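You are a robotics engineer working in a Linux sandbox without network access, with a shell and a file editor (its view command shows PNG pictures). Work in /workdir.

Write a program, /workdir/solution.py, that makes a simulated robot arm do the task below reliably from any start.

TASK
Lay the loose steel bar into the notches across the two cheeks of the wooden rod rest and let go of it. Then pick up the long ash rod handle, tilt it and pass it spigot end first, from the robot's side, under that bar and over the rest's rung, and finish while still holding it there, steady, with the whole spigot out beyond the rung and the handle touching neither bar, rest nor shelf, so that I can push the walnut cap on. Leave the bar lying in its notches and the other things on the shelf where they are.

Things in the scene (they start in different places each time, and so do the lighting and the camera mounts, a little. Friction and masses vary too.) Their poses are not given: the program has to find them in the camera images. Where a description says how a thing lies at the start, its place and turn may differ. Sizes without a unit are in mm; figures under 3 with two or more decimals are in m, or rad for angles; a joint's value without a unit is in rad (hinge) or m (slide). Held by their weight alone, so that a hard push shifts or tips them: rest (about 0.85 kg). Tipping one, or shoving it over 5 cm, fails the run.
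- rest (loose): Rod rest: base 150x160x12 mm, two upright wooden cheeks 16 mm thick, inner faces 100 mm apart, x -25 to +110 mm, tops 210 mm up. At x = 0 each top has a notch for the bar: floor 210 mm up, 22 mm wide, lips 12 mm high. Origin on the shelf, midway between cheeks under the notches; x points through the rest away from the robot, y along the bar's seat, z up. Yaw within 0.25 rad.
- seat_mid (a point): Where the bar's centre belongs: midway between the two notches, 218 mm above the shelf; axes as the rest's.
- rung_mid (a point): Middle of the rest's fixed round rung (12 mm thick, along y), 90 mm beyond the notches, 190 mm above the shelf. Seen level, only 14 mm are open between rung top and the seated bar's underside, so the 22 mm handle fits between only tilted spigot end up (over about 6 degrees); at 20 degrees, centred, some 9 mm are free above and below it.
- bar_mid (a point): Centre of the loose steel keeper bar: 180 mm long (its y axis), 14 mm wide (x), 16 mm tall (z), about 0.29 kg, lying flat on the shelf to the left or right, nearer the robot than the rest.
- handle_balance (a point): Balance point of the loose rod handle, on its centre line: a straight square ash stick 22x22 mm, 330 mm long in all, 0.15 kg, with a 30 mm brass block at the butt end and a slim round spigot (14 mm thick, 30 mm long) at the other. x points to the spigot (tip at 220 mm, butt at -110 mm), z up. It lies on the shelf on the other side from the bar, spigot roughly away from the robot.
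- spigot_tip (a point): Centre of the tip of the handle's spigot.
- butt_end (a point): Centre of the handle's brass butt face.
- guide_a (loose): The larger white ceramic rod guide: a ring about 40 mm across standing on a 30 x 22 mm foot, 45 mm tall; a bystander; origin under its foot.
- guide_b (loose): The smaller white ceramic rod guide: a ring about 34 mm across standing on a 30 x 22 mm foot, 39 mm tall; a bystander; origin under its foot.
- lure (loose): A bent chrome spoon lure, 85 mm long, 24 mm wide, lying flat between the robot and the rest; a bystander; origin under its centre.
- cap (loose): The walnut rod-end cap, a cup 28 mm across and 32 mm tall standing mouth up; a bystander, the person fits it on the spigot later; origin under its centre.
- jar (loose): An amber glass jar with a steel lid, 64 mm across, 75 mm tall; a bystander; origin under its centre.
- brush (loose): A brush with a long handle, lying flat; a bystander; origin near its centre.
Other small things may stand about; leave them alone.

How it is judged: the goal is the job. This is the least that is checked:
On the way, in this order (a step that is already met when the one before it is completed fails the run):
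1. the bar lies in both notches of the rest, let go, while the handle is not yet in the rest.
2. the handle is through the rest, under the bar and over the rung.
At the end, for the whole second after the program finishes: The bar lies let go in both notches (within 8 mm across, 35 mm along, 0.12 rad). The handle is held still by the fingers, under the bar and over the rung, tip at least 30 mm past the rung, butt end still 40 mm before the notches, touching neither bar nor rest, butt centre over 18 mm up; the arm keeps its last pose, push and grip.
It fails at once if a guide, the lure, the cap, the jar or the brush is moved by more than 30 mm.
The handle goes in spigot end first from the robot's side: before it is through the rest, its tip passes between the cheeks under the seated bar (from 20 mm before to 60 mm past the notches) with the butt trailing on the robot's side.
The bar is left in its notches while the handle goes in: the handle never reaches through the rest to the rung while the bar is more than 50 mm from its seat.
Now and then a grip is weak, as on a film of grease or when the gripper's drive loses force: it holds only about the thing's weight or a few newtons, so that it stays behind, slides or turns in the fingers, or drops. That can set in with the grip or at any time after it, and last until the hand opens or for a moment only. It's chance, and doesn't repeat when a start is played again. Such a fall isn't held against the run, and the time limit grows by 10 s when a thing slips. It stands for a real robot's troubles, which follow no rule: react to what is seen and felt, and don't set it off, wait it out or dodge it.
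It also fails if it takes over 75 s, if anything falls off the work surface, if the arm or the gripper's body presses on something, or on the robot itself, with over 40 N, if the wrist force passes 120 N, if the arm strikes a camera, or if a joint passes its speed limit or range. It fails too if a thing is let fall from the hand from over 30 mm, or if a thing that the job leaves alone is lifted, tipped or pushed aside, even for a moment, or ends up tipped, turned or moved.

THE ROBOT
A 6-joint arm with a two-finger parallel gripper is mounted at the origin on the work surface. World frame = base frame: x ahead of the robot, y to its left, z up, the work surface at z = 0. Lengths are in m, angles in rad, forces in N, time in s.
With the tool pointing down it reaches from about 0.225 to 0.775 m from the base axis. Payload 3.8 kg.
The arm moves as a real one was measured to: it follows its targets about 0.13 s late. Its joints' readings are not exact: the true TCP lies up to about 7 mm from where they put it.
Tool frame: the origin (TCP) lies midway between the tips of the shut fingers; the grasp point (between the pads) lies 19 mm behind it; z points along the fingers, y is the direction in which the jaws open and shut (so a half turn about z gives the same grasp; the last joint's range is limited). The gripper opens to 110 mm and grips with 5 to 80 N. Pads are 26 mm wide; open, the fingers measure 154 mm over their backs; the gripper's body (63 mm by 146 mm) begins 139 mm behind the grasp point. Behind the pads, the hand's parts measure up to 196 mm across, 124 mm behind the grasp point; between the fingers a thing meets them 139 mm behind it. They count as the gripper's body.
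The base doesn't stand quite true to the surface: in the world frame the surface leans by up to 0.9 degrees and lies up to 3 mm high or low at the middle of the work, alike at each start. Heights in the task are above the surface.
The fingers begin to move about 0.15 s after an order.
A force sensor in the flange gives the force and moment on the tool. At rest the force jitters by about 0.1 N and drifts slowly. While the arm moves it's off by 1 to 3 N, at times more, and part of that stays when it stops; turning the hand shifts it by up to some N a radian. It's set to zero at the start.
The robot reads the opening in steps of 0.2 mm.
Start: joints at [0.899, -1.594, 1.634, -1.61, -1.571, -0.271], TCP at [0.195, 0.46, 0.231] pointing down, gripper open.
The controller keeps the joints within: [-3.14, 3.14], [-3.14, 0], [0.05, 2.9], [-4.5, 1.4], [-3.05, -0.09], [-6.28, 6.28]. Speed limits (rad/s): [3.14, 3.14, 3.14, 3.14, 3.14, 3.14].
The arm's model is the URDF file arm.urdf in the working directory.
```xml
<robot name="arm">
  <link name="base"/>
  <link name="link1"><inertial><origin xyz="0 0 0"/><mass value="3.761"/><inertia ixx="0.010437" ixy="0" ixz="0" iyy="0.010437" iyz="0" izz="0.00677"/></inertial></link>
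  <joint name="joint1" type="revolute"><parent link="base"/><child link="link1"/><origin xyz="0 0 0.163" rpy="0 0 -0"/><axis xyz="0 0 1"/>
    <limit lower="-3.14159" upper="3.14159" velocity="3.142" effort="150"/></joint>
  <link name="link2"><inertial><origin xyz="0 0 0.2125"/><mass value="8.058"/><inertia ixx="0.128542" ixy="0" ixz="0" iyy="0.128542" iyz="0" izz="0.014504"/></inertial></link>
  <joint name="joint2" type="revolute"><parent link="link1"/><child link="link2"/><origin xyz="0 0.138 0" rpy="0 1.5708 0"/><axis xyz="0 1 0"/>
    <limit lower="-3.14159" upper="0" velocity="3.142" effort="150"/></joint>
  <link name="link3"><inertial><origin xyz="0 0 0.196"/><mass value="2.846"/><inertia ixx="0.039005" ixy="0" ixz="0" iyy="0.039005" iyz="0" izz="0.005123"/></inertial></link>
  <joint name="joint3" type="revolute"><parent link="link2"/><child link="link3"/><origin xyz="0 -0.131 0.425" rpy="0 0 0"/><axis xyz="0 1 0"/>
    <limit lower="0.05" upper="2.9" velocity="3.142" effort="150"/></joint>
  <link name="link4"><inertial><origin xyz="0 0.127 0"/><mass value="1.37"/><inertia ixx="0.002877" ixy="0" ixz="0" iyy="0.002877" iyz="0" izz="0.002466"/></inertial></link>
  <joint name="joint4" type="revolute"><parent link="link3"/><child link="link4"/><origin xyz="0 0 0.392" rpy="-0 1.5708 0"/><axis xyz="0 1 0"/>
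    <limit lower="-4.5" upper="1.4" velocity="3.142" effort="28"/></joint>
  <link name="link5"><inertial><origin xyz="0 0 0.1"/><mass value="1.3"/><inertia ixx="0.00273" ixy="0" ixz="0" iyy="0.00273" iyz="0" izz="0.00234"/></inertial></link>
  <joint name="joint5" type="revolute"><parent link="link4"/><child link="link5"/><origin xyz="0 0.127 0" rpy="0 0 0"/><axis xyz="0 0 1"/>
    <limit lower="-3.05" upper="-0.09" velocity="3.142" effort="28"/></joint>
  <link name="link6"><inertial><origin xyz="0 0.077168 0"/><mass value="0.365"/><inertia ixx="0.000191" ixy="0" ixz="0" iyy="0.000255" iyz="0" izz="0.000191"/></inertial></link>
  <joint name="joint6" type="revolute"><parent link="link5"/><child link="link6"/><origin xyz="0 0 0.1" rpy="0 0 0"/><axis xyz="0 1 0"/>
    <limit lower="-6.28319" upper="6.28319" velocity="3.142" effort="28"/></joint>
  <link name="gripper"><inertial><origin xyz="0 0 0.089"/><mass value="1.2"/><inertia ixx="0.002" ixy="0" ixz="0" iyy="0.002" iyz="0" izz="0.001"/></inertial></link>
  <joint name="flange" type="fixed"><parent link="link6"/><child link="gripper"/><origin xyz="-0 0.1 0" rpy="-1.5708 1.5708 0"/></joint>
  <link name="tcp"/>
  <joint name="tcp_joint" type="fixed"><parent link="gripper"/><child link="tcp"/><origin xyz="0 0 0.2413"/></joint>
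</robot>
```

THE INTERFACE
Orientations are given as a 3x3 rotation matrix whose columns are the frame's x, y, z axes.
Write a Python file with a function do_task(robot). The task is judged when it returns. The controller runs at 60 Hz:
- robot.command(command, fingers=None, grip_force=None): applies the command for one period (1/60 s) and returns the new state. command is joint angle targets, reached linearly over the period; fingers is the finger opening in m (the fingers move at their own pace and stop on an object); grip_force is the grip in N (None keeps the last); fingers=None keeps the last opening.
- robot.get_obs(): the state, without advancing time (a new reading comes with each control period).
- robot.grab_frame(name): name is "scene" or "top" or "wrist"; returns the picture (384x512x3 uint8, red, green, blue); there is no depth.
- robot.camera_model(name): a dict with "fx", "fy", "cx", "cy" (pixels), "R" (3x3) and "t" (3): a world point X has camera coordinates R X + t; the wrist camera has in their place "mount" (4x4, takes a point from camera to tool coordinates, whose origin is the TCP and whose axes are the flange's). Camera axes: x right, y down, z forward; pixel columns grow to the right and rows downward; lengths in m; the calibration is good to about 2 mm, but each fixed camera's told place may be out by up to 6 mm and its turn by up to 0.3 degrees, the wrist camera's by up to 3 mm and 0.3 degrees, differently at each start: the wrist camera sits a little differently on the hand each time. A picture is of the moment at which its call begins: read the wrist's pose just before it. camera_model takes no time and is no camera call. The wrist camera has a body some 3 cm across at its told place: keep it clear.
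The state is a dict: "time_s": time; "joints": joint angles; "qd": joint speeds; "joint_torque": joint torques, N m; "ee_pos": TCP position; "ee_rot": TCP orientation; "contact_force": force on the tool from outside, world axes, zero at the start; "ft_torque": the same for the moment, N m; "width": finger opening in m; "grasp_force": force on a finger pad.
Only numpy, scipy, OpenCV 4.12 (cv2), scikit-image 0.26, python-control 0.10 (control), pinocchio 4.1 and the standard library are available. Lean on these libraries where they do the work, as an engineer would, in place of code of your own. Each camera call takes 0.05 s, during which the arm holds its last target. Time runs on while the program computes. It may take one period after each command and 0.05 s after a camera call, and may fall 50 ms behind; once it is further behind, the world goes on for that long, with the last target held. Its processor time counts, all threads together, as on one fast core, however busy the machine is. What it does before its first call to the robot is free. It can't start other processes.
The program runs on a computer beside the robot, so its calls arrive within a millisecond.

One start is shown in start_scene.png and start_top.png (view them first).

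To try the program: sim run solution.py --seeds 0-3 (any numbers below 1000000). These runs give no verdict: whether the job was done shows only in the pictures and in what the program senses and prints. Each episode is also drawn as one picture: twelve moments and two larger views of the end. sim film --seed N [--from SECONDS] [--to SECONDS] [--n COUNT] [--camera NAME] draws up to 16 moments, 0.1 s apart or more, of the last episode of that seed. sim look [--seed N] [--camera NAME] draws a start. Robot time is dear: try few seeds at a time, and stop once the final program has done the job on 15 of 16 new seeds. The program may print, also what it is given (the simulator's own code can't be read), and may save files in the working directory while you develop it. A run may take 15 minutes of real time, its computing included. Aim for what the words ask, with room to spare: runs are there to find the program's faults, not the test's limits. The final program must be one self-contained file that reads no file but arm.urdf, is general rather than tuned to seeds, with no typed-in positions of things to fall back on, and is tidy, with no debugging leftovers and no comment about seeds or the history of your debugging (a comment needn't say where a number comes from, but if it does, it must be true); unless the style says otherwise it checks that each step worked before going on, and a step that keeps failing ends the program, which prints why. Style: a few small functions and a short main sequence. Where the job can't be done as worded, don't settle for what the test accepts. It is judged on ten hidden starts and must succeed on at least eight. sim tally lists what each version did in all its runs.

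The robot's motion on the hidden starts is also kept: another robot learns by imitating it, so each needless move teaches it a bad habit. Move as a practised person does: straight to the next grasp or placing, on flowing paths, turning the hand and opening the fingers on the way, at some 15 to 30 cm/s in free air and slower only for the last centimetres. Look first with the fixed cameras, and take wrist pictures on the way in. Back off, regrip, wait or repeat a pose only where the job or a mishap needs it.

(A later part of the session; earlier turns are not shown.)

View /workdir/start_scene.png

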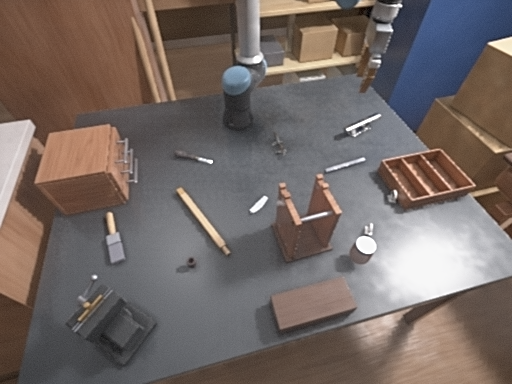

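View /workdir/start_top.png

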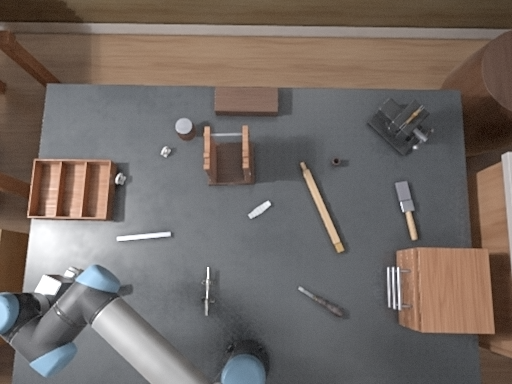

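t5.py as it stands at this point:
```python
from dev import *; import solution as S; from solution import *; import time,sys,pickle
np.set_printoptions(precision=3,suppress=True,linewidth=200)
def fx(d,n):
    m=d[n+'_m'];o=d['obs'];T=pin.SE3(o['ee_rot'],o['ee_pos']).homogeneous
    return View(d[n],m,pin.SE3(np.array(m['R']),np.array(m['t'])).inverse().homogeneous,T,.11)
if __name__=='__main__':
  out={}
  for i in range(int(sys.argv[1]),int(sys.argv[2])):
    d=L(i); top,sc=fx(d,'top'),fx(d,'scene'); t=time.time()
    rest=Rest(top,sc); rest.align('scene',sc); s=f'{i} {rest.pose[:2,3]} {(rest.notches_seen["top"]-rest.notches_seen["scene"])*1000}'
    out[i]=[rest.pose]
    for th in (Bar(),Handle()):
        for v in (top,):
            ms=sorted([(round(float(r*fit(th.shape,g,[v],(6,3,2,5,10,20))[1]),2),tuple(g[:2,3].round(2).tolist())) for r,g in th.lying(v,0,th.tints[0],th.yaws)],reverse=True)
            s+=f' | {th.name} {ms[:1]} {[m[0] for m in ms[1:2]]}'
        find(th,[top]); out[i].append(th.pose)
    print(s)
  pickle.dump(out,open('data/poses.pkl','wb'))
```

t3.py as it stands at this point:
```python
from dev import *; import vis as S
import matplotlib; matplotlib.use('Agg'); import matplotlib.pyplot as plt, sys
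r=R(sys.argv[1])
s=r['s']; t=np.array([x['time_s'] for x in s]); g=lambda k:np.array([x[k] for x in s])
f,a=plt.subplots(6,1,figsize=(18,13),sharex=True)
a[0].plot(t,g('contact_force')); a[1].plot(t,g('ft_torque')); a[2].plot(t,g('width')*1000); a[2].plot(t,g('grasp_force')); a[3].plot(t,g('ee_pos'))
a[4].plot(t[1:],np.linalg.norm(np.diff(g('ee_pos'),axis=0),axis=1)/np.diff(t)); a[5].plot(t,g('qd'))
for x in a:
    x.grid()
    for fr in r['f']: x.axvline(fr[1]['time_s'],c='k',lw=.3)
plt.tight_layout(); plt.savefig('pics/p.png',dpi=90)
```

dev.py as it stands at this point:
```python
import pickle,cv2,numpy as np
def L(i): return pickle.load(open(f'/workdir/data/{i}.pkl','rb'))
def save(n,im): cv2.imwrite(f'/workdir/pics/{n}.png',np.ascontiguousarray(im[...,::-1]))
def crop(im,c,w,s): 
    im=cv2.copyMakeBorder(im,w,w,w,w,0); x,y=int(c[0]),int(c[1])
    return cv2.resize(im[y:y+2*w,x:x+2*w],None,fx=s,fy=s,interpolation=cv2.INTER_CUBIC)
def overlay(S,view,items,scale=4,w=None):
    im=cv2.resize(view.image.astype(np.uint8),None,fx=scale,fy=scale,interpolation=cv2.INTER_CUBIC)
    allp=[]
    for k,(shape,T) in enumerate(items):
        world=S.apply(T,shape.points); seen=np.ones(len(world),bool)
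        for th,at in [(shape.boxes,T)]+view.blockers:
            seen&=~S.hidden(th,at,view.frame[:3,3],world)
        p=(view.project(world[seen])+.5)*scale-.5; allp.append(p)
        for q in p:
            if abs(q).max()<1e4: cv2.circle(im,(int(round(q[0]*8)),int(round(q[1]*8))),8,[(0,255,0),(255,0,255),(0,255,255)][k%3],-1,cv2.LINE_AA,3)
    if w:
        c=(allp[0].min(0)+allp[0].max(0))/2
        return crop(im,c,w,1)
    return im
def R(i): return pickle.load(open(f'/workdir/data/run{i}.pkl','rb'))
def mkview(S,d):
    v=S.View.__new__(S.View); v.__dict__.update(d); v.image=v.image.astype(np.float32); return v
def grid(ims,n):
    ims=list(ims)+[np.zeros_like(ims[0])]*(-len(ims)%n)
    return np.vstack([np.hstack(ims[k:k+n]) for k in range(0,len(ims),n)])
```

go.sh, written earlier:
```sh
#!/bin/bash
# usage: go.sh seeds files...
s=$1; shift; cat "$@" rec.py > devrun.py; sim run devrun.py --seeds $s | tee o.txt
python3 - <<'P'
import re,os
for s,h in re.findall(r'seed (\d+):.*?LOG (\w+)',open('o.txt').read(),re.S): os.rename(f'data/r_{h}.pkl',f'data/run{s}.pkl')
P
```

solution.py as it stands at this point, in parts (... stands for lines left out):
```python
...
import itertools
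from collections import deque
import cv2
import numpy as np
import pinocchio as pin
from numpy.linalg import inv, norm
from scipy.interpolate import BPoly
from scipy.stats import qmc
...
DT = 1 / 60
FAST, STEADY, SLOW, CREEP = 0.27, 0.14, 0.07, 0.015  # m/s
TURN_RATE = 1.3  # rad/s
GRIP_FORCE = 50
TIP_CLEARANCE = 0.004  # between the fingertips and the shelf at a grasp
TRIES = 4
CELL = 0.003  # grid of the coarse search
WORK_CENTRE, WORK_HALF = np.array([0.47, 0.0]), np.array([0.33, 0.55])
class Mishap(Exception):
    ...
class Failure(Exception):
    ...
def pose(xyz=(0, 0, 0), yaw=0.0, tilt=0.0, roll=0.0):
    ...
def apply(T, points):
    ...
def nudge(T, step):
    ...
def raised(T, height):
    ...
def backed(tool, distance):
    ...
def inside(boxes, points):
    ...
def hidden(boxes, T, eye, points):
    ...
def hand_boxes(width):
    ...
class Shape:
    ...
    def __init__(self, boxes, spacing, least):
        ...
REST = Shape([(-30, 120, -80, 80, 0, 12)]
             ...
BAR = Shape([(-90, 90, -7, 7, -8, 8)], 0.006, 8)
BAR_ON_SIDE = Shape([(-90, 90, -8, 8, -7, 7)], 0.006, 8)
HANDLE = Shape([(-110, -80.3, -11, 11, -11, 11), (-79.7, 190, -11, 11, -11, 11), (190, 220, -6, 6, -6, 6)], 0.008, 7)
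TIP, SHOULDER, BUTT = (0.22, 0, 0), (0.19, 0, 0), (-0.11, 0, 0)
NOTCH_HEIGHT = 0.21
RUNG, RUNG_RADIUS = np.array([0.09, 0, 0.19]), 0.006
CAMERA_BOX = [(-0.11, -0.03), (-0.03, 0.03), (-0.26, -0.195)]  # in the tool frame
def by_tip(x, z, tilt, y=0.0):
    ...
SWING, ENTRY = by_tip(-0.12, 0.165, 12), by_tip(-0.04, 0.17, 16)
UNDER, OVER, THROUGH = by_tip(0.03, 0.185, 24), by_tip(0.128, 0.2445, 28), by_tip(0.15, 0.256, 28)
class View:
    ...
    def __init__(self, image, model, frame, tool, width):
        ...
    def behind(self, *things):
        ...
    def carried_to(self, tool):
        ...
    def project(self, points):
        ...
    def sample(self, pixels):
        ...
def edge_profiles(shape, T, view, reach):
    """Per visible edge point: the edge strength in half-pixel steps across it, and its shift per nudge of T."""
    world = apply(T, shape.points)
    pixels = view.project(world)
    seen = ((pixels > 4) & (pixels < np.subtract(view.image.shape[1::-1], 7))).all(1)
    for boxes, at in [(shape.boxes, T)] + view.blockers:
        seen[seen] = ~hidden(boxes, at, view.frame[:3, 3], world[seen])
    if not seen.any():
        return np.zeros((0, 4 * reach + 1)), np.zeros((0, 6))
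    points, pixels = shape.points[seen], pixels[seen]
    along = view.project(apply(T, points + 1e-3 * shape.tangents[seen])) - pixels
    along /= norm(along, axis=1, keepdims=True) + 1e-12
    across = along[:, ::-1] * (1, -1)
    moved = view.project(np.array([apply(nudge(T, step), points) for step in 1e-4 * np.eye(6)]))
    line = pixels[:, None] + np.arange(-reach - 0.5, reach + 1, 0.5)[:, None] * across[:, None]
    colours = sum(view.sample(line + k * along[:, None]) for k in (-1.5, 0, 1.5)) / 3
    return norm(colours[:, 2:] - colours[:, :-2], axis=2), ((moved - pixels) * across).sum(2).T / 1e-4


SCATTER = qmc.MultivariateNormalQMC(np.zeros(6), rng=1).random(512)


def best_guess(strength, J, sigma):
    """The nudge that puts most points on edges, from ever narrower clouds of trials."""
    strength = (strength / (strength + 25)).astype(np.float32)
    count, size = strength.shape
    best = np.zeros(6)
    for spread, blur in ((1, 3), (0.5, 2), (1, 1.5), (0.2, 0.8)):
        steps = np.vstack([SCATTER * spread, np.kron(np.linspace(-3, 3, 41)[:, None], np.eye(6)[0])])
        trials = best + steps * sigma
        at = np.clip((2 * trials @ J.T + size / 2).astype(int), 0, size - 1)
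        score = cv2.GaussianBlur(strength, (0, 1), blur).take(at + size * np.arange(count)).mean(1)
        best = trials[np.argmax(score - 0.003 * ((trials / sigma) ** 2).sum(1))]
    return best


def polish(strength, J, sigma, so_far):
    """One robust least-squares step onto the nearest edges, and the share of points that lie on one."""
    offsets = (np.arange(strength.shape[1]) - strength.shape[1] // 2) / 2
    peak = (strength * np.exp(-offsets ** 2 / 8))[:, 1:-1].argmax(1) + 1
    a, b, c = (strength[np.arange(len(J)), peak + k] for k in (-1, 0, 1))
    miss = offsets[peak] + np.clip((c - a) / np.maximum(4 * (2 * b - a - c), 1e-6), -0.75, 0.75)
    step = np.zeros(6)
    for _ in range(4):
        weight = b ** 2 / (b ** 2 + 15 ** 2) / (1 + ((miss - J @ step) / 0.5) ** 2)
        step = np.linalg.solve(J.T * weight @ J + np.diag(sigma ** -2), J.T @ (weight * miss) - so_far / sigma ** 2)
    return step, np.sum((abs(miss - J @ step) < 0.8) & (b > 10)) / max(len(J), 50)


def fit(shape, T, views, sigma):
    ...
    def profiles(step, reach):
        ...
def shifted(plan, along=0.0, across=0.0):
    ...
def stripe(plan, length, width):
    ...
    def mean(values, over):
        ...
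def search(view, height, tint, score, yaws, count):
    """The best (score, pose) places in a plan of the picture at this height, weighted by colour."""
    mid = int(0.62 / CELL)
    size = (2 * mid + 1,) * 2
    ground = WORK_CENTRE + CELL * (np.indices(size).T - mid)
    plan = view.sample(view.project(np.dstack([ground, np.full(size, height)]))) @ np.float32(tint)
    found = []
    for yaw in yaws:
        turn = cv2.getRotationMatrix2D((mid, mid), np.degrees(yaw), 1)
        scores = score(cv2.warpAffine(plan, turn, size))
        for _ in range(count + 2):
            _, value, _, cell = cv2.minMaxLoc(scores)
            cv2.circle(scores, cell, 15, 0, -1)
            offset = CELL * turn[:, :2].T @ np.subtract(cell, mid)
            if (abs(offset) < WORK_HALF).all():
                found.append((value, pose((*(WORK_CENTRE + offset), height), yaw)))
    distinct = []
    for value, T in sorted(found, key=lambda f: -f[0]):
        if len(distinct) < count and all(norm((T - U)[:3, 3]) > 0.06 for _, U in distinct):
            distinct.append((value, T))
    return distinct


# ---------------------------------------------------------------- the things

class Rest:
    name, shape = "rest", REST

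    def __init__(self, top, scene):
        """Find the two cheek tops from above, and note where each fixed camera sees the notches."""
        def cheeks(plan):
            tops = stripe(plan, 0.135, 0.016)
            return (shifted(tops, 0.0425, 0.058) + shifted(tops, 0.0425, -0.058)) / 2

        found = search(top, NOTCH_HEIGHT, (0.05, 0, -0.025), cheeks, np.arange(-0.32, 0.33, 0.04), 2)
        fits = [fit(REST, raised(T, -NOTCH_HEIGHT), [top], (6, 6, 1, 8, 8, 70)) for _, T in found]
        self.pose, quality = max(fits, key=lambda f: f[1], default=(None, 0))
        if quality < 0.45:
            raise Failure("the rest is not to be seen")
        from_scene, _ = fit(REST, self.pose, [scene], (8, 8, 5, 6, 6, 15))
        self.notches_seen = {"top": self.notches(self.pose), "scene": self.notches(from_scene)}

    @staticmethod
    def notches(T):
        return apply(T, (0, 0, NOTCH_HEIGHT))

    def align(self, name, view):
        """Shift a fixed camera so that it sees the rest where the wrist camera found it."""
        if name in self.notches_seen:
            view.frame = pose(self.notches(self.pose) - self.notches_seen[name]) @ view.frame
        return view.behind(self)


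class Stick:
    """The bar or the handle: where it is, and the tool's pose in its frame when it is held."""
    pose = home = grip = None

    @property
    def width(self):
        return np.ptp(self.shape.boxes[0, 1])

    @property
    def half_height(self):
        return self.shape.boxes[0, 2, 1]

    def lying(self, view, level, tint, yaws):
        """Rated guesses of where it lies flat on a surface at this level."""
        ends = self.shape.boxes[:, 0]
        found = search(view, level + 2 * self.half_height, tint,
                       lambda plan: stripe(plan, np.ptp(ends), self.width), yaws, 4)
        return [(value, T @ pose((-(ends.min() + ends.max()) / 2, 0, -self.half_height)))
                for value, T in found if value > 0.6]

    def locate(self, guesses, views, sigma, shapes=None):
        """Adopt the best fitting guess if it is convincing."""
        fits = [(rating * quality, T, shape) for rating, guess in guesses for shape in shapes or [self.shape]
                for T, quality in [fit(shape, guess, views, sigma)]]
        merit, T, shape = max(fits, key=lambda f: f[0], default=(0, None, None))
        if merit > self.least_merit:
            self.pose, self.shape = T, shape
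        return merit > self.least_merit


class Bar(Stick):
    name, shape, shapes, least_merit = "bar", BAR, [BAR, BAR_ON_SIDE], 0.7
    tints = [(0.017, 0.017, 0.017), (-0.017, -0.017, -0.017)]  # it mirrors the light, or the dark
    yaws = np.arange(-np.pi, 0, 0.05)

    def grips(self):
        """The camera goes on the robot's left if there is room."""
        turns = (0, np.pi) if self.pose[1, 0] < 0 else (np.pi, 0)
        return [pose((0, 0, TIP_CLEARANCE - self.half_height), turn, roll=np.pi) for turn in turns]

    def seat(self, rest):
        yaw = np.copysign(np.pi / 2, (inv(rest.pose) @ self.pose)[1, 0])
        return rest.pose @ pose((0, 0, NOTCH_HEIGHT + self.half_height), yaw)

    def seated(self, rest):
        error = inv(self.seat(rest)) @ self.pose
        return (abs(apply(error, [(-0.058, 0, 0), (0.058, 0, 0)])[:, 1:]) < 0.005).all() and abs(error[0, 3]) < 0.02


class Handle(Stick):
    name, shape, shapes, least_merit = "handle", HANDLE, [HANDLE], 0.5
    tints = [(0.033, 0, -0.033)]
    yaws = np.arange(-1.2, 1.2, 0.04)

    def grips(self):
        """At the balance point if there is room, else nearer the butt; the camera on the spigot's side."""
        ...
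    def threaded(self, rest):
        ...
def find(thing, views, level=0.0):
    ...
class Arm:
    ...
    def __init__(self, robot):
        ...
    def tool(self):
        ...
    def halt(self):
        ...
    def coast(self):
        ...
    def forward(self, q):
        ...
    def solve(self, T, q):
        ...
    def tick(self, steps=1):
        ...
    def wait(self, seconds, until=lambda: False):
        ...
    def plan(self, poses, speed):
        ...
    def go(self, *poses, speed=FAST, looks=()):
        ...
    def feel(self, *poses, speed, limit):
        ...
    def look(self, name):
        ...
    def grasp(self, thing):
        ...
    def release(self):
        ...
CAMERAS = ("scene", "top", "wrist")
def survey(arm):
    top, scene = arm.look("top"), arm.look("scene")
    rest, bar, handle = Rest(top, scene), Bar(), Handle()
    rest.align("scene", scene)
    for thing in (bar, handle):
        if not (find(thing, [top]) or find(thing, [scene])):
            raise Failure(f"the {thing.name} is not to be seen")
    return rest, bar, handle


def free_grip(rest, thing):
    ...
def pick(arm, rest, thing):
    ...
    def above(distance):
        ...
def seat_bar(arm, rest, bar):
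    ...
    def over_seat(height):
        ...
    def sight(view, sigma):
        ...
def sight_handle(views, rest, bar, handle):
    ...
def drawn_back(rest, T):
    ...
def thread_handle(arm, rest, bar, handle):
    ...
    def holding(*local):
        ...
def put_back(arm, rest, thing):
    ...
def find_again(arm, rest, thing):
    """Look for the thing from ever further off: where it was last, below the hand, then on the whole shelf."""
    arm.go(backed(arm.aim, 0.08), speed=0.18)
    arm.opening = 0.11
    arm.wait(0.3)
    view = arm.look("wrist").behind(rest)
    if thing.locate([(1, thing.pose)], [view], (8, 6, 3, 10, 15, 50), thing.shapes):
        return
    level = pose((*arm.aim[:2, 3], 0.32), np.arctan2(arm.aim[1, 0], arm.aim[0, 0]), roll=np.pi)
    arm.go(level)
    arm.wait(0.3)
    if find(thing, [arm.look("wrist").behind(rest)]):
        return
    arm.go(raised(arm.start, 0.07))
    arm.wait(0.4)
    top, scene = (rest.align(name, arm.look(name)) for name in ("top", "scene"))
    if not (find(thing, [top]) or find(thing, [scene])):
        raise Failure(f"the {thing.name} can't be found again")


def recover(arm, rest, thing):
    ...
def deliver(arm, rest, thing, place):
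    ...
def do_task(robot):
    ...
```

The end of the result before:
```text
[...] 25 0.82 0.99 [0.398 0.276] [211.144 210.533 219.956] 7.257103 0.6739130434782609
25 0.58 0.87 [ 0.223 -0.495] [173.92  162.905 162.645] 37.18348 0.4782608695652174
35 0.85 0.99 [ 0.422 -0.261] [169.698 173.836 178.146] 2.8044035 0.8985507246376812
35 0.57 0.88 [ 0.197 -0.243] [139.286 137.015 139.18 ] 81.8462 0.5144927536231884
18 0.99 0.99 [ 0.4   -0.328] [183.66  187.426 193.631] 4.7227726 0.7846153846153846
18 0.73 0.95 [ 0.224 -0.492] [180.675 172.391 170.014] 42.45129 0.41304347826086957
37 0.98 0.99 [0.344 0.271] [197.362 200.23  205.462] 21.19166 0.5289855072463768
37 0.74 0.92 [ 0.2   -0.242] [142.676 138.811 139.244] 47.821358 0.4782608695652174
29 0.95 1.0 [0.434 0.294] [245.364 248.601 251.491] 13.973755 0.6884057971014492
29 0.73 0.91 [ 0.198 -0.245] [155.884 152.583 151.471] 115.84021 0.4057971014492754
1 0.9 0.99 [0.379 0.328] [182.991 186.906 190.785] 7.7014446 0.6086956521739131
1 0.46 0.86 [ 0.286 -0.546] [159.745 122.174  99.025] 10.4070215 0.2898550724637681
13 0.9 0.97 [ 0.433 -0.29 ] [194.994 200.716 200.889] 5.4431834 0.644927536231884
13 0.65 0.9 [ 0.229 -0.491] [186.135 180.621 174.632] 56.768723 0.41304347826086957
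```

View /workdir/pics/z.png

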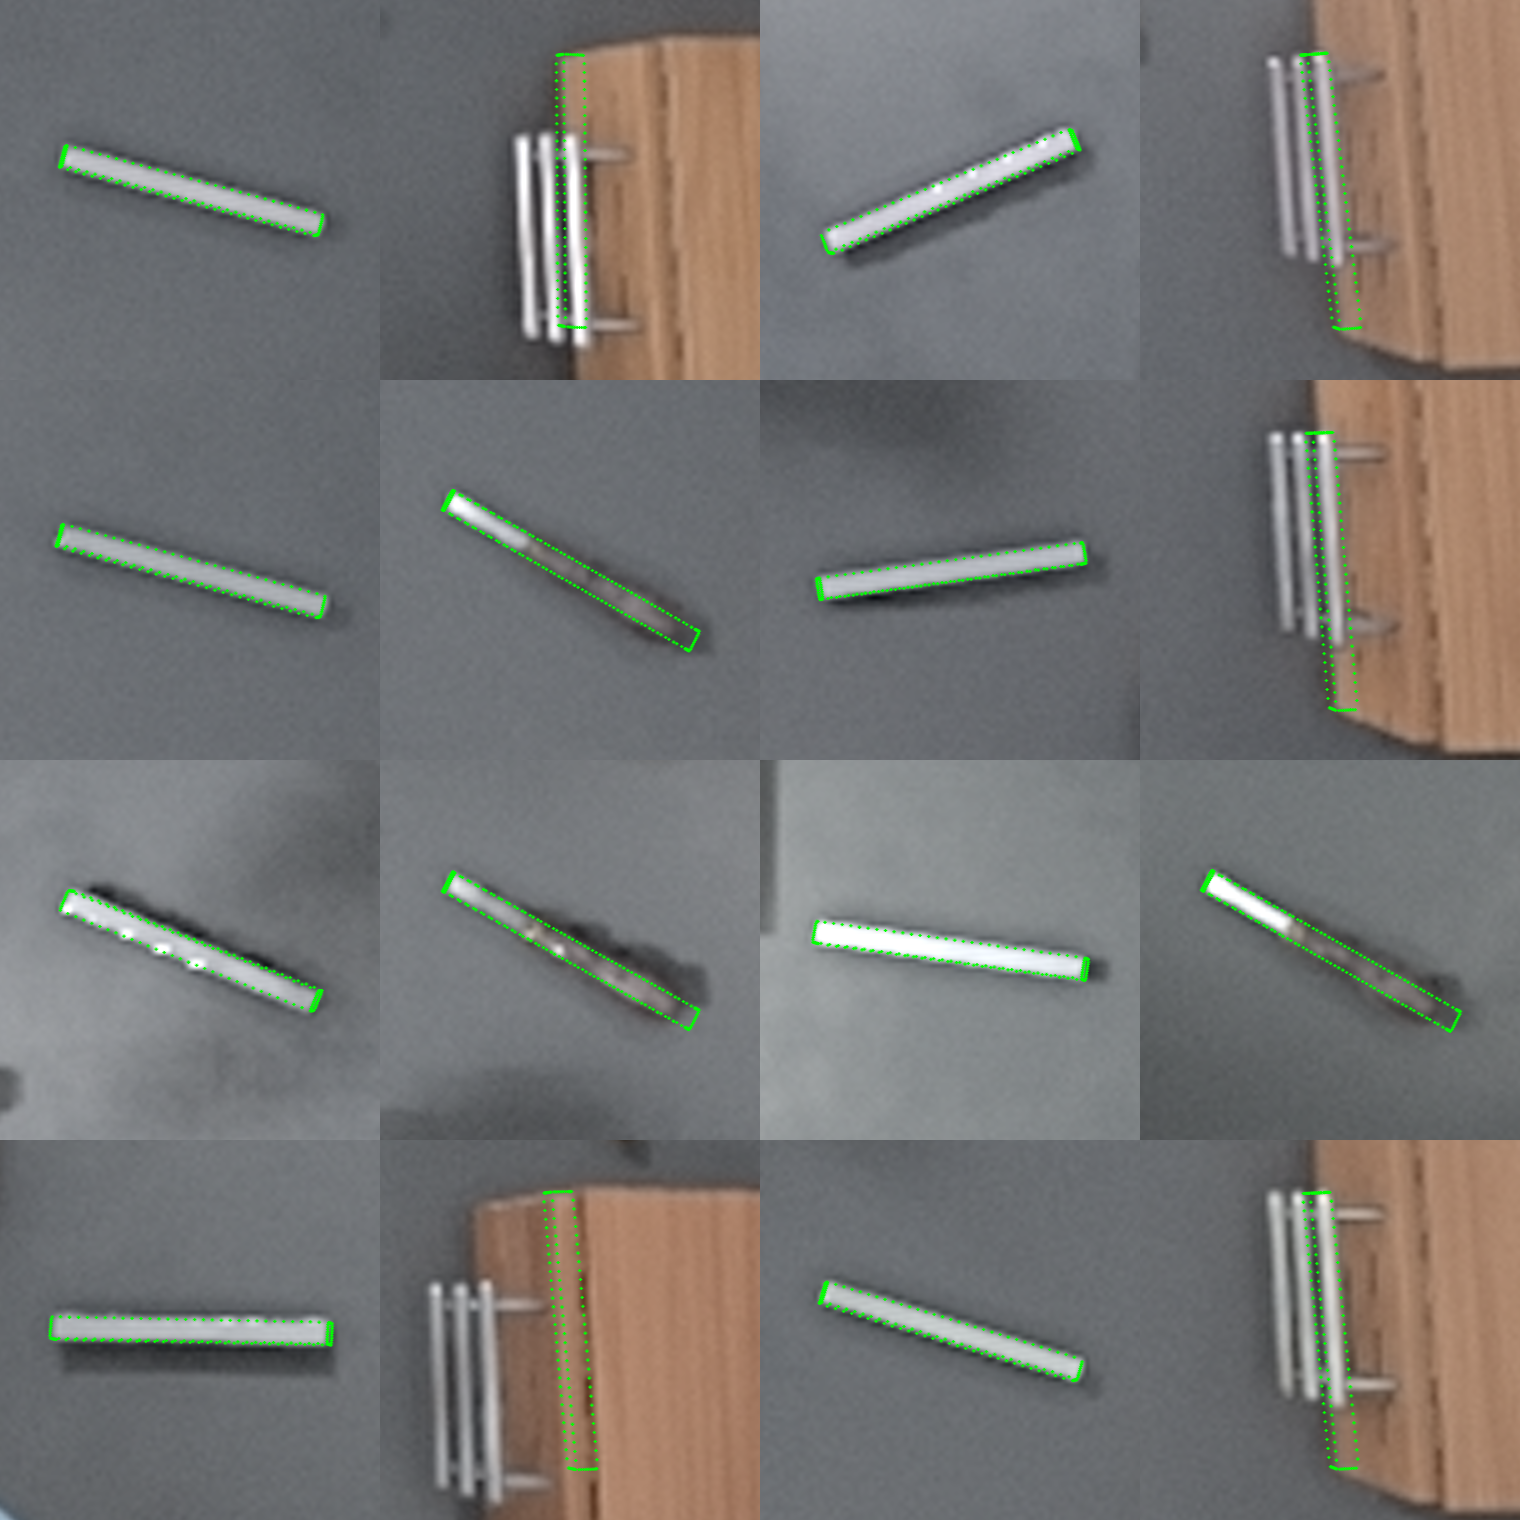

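```bash
cd /workdir; python3 - <<'E'
s=open('solution.py').read()
def rep(a,b):
    global s
    assert s.count(a)==1,a
    s=s.replace(a,b)
rep('''        """Rated guesses of where it lies flat on a surface at this level."""
''','''        """Guesses of where it lies flat at this level, rated by outline and by evenness of colour."""
        def evenness(T):
            colours = view.sample(view.project(apply(T, np.linspace((-0.07, 0, 0), (0.07, 0, 0), 30)))[None])[0]
            return 1 / (1 + (norm(colours.std(0)) / 80) ** 2)

''')
rep("[(value, T @ pose((-(ends","[(value * evenness(T), T @ pose((-(ends")
rep('[BAR, BAR_ON_SIDE], 0.7','[BAR, BAR_ON_SIDE], 0.62')
rep('[HANDLE], 0.5','[HANDLE], 0.42')
rep('''    top, scene = arm.look("top"), arm.look("scene")
    rest, bar, handle = Rest(top, scene), Bar(), Handle()
    rest.align("scene", scene)
''','''    top = arm.look("top")
    rest, bar, handle = Rest(top, arm.look("scene")), Bar(), Handle()
''')
rep('''        if not (find(thing, [top]) or find(thing, [scene])):
            raise Failure(f"the {thing.name} is not''','''        if not find(thing, [top]):
            raise Failure(f"the {thing.name} is not''')
open('solution.py','w').write(s)
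E
python3 t5.py 0 40 | sed 's/\[[^|]*| //' | cut -c1-100 | column -c 200
cat >> rec.py <<'E'
_fit2=fit
def fit(shape,T,views,sigma):
    r=_fit2(shape,T,views,sigma); f=_LOG['fits'][-1]
    if f['t']>1:
        D=inv(T)@r[0]; print('%5.2f %-7s n%d q%.2f'%(f['t'],f['shape'],len(views),r[1]),(D[:3,3]*1000).round(1),(pin.log3(D[:3,:3])*1000).round(0),'z%.1f cpu%d'%(r[0][2,3]*1000,f['cpu']*1000))
    return r
E
./go.sh 1-3 solution.py; python3 t3.py 1
```

View /workdir/pics/p.png

```text
seed 1: ran (15.38 s, 0.4 s of it while the program computed)
  peaks (forces smoothed over 0.04 s; joint_speed as a share of its limit): {'wrist_N': 7.67, 'joint_speed': 0.32}
  printed:
     1.49 BAR     n1 q0.83 [ 5.   6.  -3.2] [10.  0.  8.] z4.6 cpu21
     1.99 BAR     n2 q0.92 [-0.5 -0.4  1.7] [ 1.  2. -2.] z6.3 cpu39
     4.83 BAR     n1 q0.91 [ 0.3 -1.8 -1.2] [-0. -5.  0.] z264.9 cpu7
     4.83 REST    n1 q0.63 [-0.4 -8.1  5.7] [-13.  -2.  -6.] z5.4 cpu15
     5.01 BAR     n1 q0.91 [-0.  -0.1  0.1] [-0. -0. -0.] z275.3 cpu11
     5.01 REST    n1 q0.70 [ 2.2 -1.3 -2.2] [-2.  5. -7.] z3.3 cpu27
     6.74 BAR     n1 q0.96 [-0.2 -0.1 -2.7] [-0.  4.  2.] z218.6 cpu18
     8.54 HANDLE  n1 q0.64 [  0.6 -11.4  -1.8] [-18.  -3.   1.] z8.4 cpu38
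     9.04 HANDLE  n2 q0.73 [1.4 1.5 7.4] [-12.  -5.  -1.] z15.8 cpu75
    11.57 HANDLE  n3 q0.72 [-1.6  2.3  0.5] [1. 4. 0.] z118.3 cpu87
    14.01 BAR     n1 q0.83 [-2.9  1.6  0. ] [1. 1. 1.] z218.6 cpu13
    14.01 HANDLE  n3 q0.66 [ 0.9 -0.5  0.9] [ 0. -0. -7.] z156.9 cpu60
    Done: the bar lies in its notches and the handle is held through the rest.
    LOG 2167067604
seed 2: ran (17.19 s, 0.31 s of it while the program computed)
  peaks (forces smoothed over 0.04 s; joint_speed as a share of its limit): {'wrist_N': 8.07, 'joint_speed': 0.53}
  printed:
     3.61 BAR     n1 q0.94 [8.3 0.  3.1] [-1. -1. -2.] z11.3 cpu22
     4.11 BAR     n2 q0.90 [-4.1  0.   4. ] [-3.  3. -1.] z15.2 cpu67
     7.17 BAR     n1 q0.97 [-0.5  0.6 -1.6] [  1. -29.  -2.] z271.5 cpu11
     7.17 REST    n1 q0.54 [ 4.8 -3.9  1.2] [ -8. -13.  -4.] z1.1 cpu40
     7.39 BAR     n1 q0.96 [ 0.1 -0.  -1.6] [ 0. -7.  0.] z274.8 cpu13
     7.39 REST    n1 q0.67 [ 0.2  0.7 -0.8] [ 1. -1.  2.] z0.3 cpu31
     8.96 BAR     n1 q0.88 [ 0.4 -0.1 -0. ] [-0. -2. -0.] z218.3 cpu14
    10.56 HANDLE  n1 q0.89 [ 2.   0.7 -5.2] [ 4. -4. -5.] z6.1 cpu27
    11.06 HANDLE  n2 q0.91 [0.  0.2 0.3] [2. 2. 1.] z6.3 cpu59
    13.47 HANDLE  n3 q0.71 [2.1 1.2 2.8] [2. 5. 1.] z112.9 cpu84
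    15.89 BAR     n1 q0.83 [-1.  -1.5 -0.3] [ 1.  1. -0.] z217.9 cpu17
    15.89 HANDLE  n3 q0.77 [-1.6 -0.9 -1.7] [ 0. -6. -7.] z150.2 cpu59
    Done: the bar lies in its notches and the handle is held through the rest.
    LOG 2167088841
seed 3: ran (15.14 s, 0.41 s of it while the program computed)
  peaks (forces smoothed over 0.04 s; joint_speed as a share of its limit): {'wrist_N': 4.51, 'joint_speed': 0.44}
  printed:
     1.65 BAR     n1 q0.95 [-3.9  7.7 -2.2] [ 9. -4. 18.] z5.4 cpu21
     2.15 BAR     n2 q0.97 [-0.6 -0.1  1.3] [ 5. -3. -1.] z6.6 cpu62
     5.32 BAR     n1 q0.80 [-0.7  0.2 -1.5] [ -0. -19.  -0.] z271.1 cpu10
     5.32 REST    n1 q0.70 [7.  5.1 3.3] [  0. -10. -18.] z3.2 cpu16
     5.53 BAR     n1 q0.93 [-0.1 -0.1 -1. ] [ -0. -14.  -2.] z275.4 cpu10
     5.53 REST    n1 q0.78 [-0.6  0.3 -0.1] [ 0.  1. -3.] z3.0 cpu20
     7.07 BAR     n1 q0.91 [ 0.3 -0.3  0.3] [ 0. -3.  3.] z221.3 cpu15
     8.65 HANDLE  n1 q0.72 [3.2 3.8 4.7] [-15.  -8.  -2.] z15.6 cpu41
     9.15 HANDLE  n2 q0.83 [ 0.1 -0.1  0.1] [-2.  4. -1.] z15.7 cpu47
    11.37 HANDLE  n3 q0.76 [-0.4  2.5  0.1] [1. 2. 5.] z116.4 cpu88
    13.78 BAR     n1 q0.70 [0.6 0.3 0.6] [ 1. -0.  2.] z221.8 cpu14
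    13.78 HANDLE  n3 q0.76 [ 0.1 -1.7 -0.6] [1. 2. 2.] z154.9 cpu51
    Done: the bar lies in its notches and the handle is held through the rest.
    LOG 2167074201
seed 1 drawn, picture: /workdir/pics/film_44_1.png
seed 2 drawn, picture: /workdir/pics/film_44_2.png
seed 3 drawn, picture: /workdir/pics/film_44_3.png
3 run
bash: column: command not found
```

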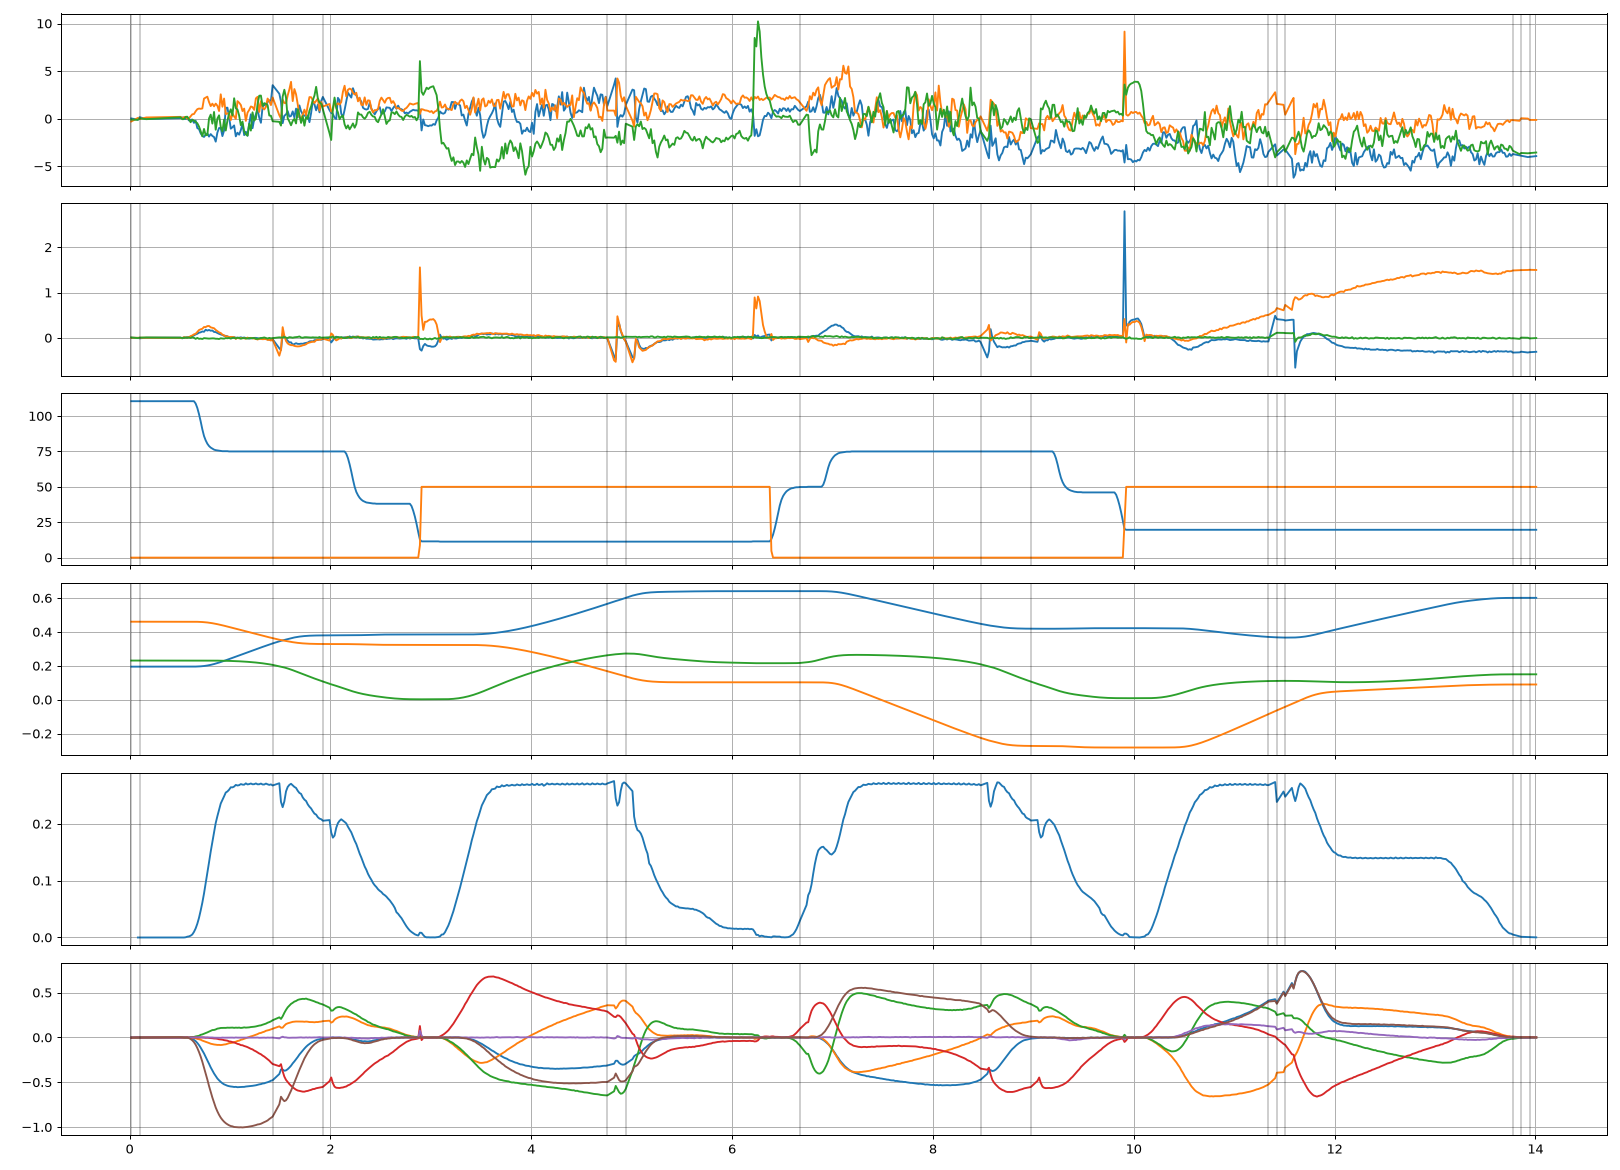

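```bash
cd /workdir; cat > t8.py <<'E'
from dev import *; import solution as S, sys
ims=[]
for a in sys.argv[1:]:
    s,k=a.split(':'); fs=[f for f in R(s)['fits'] if f['t']>1]
    for k in k.split(','):
        f=fs[int(k)]
        for v in f['views']: ims.append(cv2.resize(overlay(S,mkview(S,v),[(getattr(S,f['shape']),f['out'][0])],2),None,fx=.65,fy=.65,interpolation=cv2.INTER_AREA))
save('z',grid(ims,3))
E
python3 t8.py 1:3,5,6,7,8 2:2,3,5; python3 t5.py 0 40 | sed 's/\[[^|]*| //;s/([-0-9., ]*)//g' | paste - - 
```

View /workdir/pics/z.png

```text
0 bar [(0.97, )] [0.59] | handle [(0.66, )] []	1 bar [(0.89, )] [0.46] | handle [(0.82, )] []
2 bar [(1.0, )] [0.4] | handle [(0.65, )] []	3 bar [(0.88, )] [0.55] | handle [(0.75, )] []
4 bar [(0.86, )] [0.56] | handle [(0.79, )] []	5 bar [(0.97, )] [0.53] | handle [(0.68, )] []
6 bar [(0.97, )] [0.46] | handle [(0.74, )] [0.26]	7 bar [(0.97, )] [0.52] | handle [(0.72, )] []
8 bar [(0.98, )] [0.5] | handle [(0.75, )] []	9 bar [(0.97, )] [0.42] | handle [(0.67, )] []
10 bar [(0.94, )] [0.49] | handle [(0.75, )] []	11 bar [(0.96, )] [0.57] | handle [(0.75, )] [0.23]
12 bar [(0.94, )] [0.48] | handle [(0.82, )] []	13 bar [(0.89, )] [0.52] | handle [(0.67, )] []
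14 bar [(0.9, )] [0.52] | handle [(0.75, )] []	15 bar [(0.93, )] [0.57] | handle [(0.63, )] []
16 bar [(0.98, )] [0.46] | handle [(0.58, )] []	17 bar [(0.97, )] [0.61] | handle [(0.73, )] []
18 bar [(0.98, )] [0.61] | handle [(0.57, )] []	19 bar [(0.94, )] [0.62] | handle [(0.72, )] []
20 bar [(0.98, )] [0.5] | handle [(0.67, )] []	21 bar [(0.97, )] [0.54] | handle [(0.65, )] []
22 bar [(0.97, )] [0.63] | handle [(0.68, )] []	23 bar [(0.98, )] [0.59] | handle [(0.7, )] []
24 bar [(0.83, )] [0.47] | handle [(0.7, )] []	25 bar [(0.81, )] [0.47] | handle [(0.61, )] []
26 bar [(0.9, )] [0.33] | handle [(0.71, )] []	27 bar [(0.89, )] [0.47] | handle [(0.71, )] []
28 bar [(0.97, )] [0.54] | handle [(0.68, )] []	29 bar [(0.9, )] [0.3] | handle [(0.67, )] []
30 bar [(0.97, )] [0.57] | handle [(0.6, )] []	31 bar [(0.96, )] [0.41] | handle [(0.76, )] [0.25]
32 bar [(0.98, )] [0.49] | handle [(0.66, )] []	33 bar [(0.98, )] [0.49] | handle [(0.75, )] []
34 bar [(0.97, )] [0.56] | handle [(0.64, )] []	35 bar [(0.85, )] [0.42] | handle [(0.68, )] []
36 bar [(0.9, )] [0.41] | handle [(0.8, )] []	37 bar [(0.91, )] [0.54] | handle [(0.81, )] []
38 bar [(0.95, )] [0.53] | handle [(0.66, )] []	39 bar [(0.97, )] [0.4] | handle [(0.65, )] []
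```

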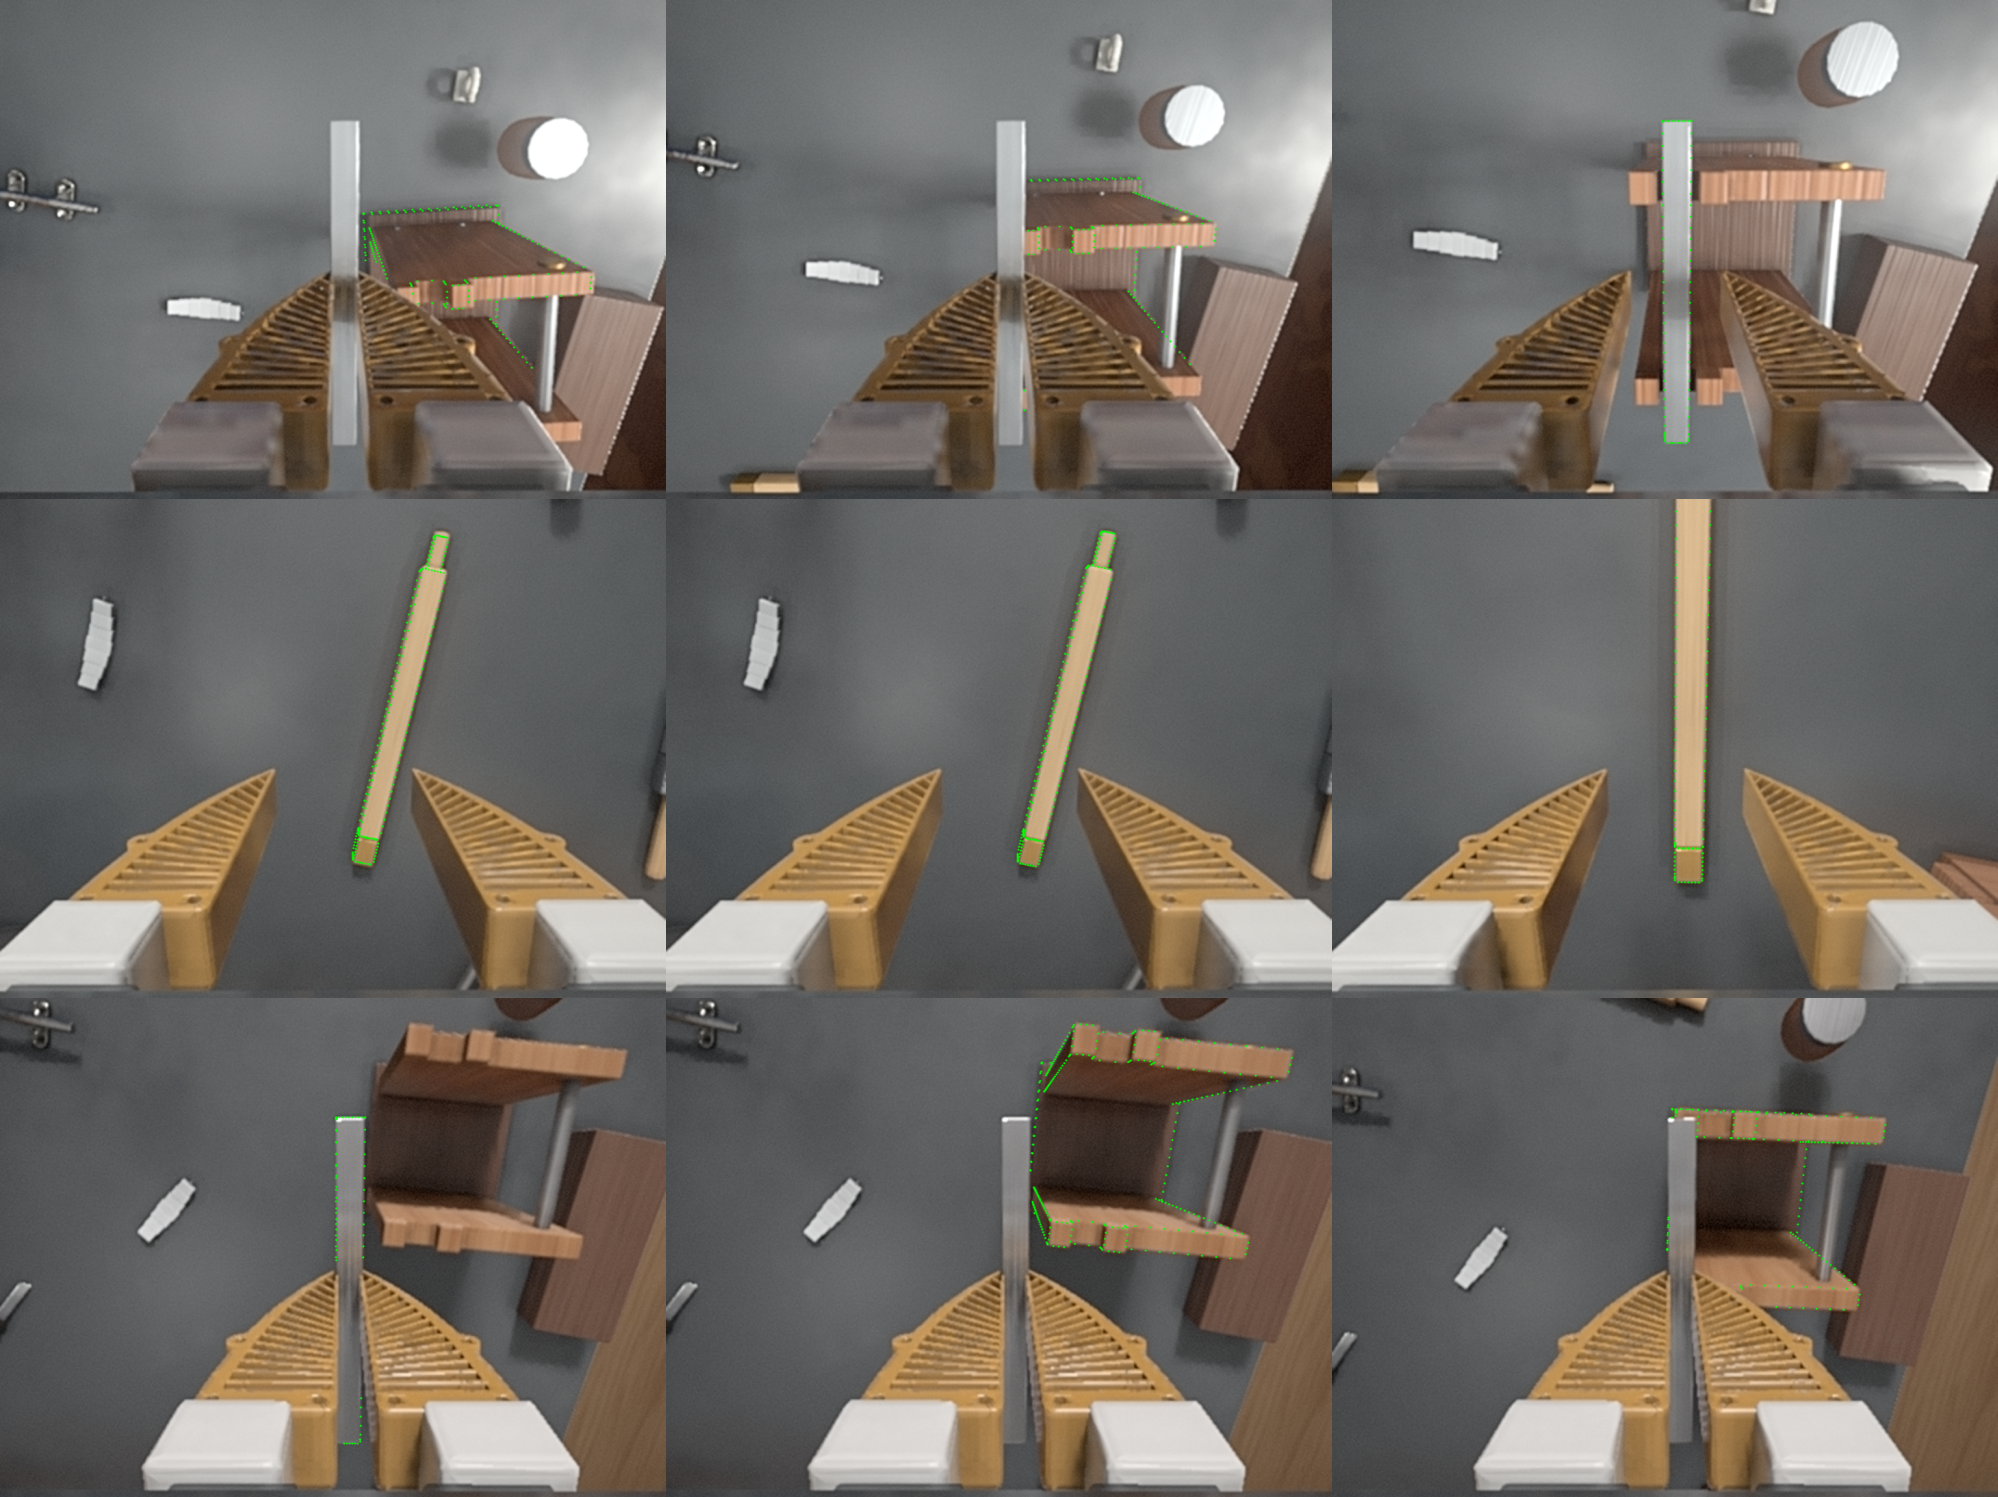

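```bash
cd /workdir; cat > t9.py <<'E'
from dev import *; import solution as S, sys, time; from solution import *
def bench(seeds,N=8):
    rng=np.random.default_rng(0); res={}; t=0;n=0
    for s in seeds:
        for k,f in enumerate([f for f in R(s)['fits'] if f['t']>1]):
            vs=[mkview(S,v) for v in f['views']]; sh=getattr(S,f['shape']); sg=np.array(f['sigma'])
            t0=time.process_time()
            outs=[S.fit(sh,nudge(f['out'][0],rng.normal(size=6)*sg/1000*np.array([.9,.9,.9,.5,.5,.7])),vs,sg) for _ in range(N)]
            t+=time.process_time()-t0;n+=N
            ref=[(0,0,.21),(.09,0,.19)] if f['shape']=='REST' else [(0,0,0),(.22,0,0)] if len(vs)==3 else [(0,0,0)]
            P=np.array([apply(o[0],ref) for o in outs]); e=norm(P-np.median(P,0),axis=2).max(1)*1000
            res.setdefault((k,f['shape'],len(vs)),[]).extend(e)
    for k,e in res.items(): print(k,'med %.1f p90 %.1f max %.1f'%(np.median(e),np.percentile(e,90),max(e)))
    print('ms',t/n*1000)
if __name__=='__main__': bench([int(a) for a in sys.argv[1:]])
E
python3 t9.py 1 2 3
python3 - <<'E'
s=open('solution.py').read()
a=s.index('SCATTER ='); b=s.index('def polish')
s=s[:a]+'''SCATTER = qmc.MultivariateNormalQMC(np.zeros(6), rng=1).random(512)
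LATTICE = np.array([(x, 0, z, 0, 0, 0) for x in np.linspace(-2.5, 2.5, 21) for z in np.linspace(-2, 2, 13)])


def best_guess(strength, J, sigma):
    """The nudge that puts most points on edges, from ever narrower clouds of trials.

    A stick's long edges say little about its slide and its distance, so a lattice tries those out
    while the other freedoms keep the long edges in place.
    """
    strength = (strength / (strength + 25)).astype(np.float32)
    count, size = strength.shape
    strong, normal = [1, 3, 4, 5], J.T @ J + np.diag(sigma ** -2)
    lattice = LATTICE * sigma
    lattice[:, strong] = -np.linalg.solve(normal[np.ix_(strong, strong)], normal[strong] @ lattice.T).T
    best, cloud = np.zeros(6), SCATTER * sigma
    for steps, blur in ((cloud, 3), (0.4 * cloud, 2), (lattice, 1.5), (0.15 * cloud, 1), (0.5 * lattice, 0.8)):
        trials = np.vstack([best, best + steps])
        at = np.clip((np.float32(2 * trials) @ np.float32(J.T) + size / 2).astype(int), 0, size - 1)
        score = cv2.GaussianBlur(strength, (0, 1), blur).take(at + size * np.arange(count)).mean(1)
        best = trials[np.argmax(score - 0.003 * ((trials / sigma) ** 2).sum(1))]
    return best


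'''+s[b:]
s=s.replace("return norm(colours[:, 2:] - colours[:, :-2], axis=2), ((","change = colours[:, 2:] - colours[:, :-2]\n    return np.sqrt(np.einsum(\"ijk,ijk->ij\", change, change)), ((")
open('solution.py','w').write(s)
E
python3 t9.py 1 2 3
```

```text
(0, 'BAR', 1) med 0.4 p90 1.4 max 9.0
(1, 'BAR', 2) med 0.1 p90 1.0 max 1.5
(2, 'BAR', 1) med 0.5 p90 2.2 max 3.5
(3, 'REST', 1) med 0.4 p90 9.9 max 20.6
(4, 'BAR', 1) med 0.6 p90 2.2 max 5.0
(5, 'REST', 1) med 0.6 p90 2.3 max 2.8
(6, 'BAR', 1) med 0.3 p90 1.3 max 6.0
(7, 'HANDLE', 1) med 0.3 p90 6.1 max 31.1
(8, 'HANDLE', 2) med 0.2 p90 0.3 max 0.6
(9, 'HANDLE', 3) med 0.6 p90 2.3 max 10.7
(10, 'BAR', 1) med 0.3 p90 5.5 max 7.1
(11, 'HANDLE', 3) med 0.4 p90 2.0 max 6.0
ms 70.03082158333335
(0, 'BAR', 1) med 0.4 p90 2.5 max 13.0
(1, 'BAR', 2) med 0.1 p90 0.5 max 1.4
(2, 'BAR', 1) med 0.6 p90 2.4 max 3.3
(3, 'REST', 1) med 0.3 p90 12.7 max 17.2
(4, 'BAR', 1) med 0.7 p90 2.1 max 4.9
(5, 'REST', 1) med 0.6 p90 2.2 max 2.8
(6, 'BAR', 1) med 0.2 p90 0.7 max 6.5
(7, 'HANDLE', 1) med 0.3 p90 14.0 max 31.1
(8, 'HANDLE', 2) med 0.2 p90 0.3 max 0.7
(9, 'HANDLE', 3) med 0.6 p90 2.0 max 2.4
(10, 'BAR', 1) med 0.2 p90 5.5 max 6.6
(11, 'HANDLE', 3) med 0.6 p90 1.9 max 6.4
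ms 48.69159867013891
```

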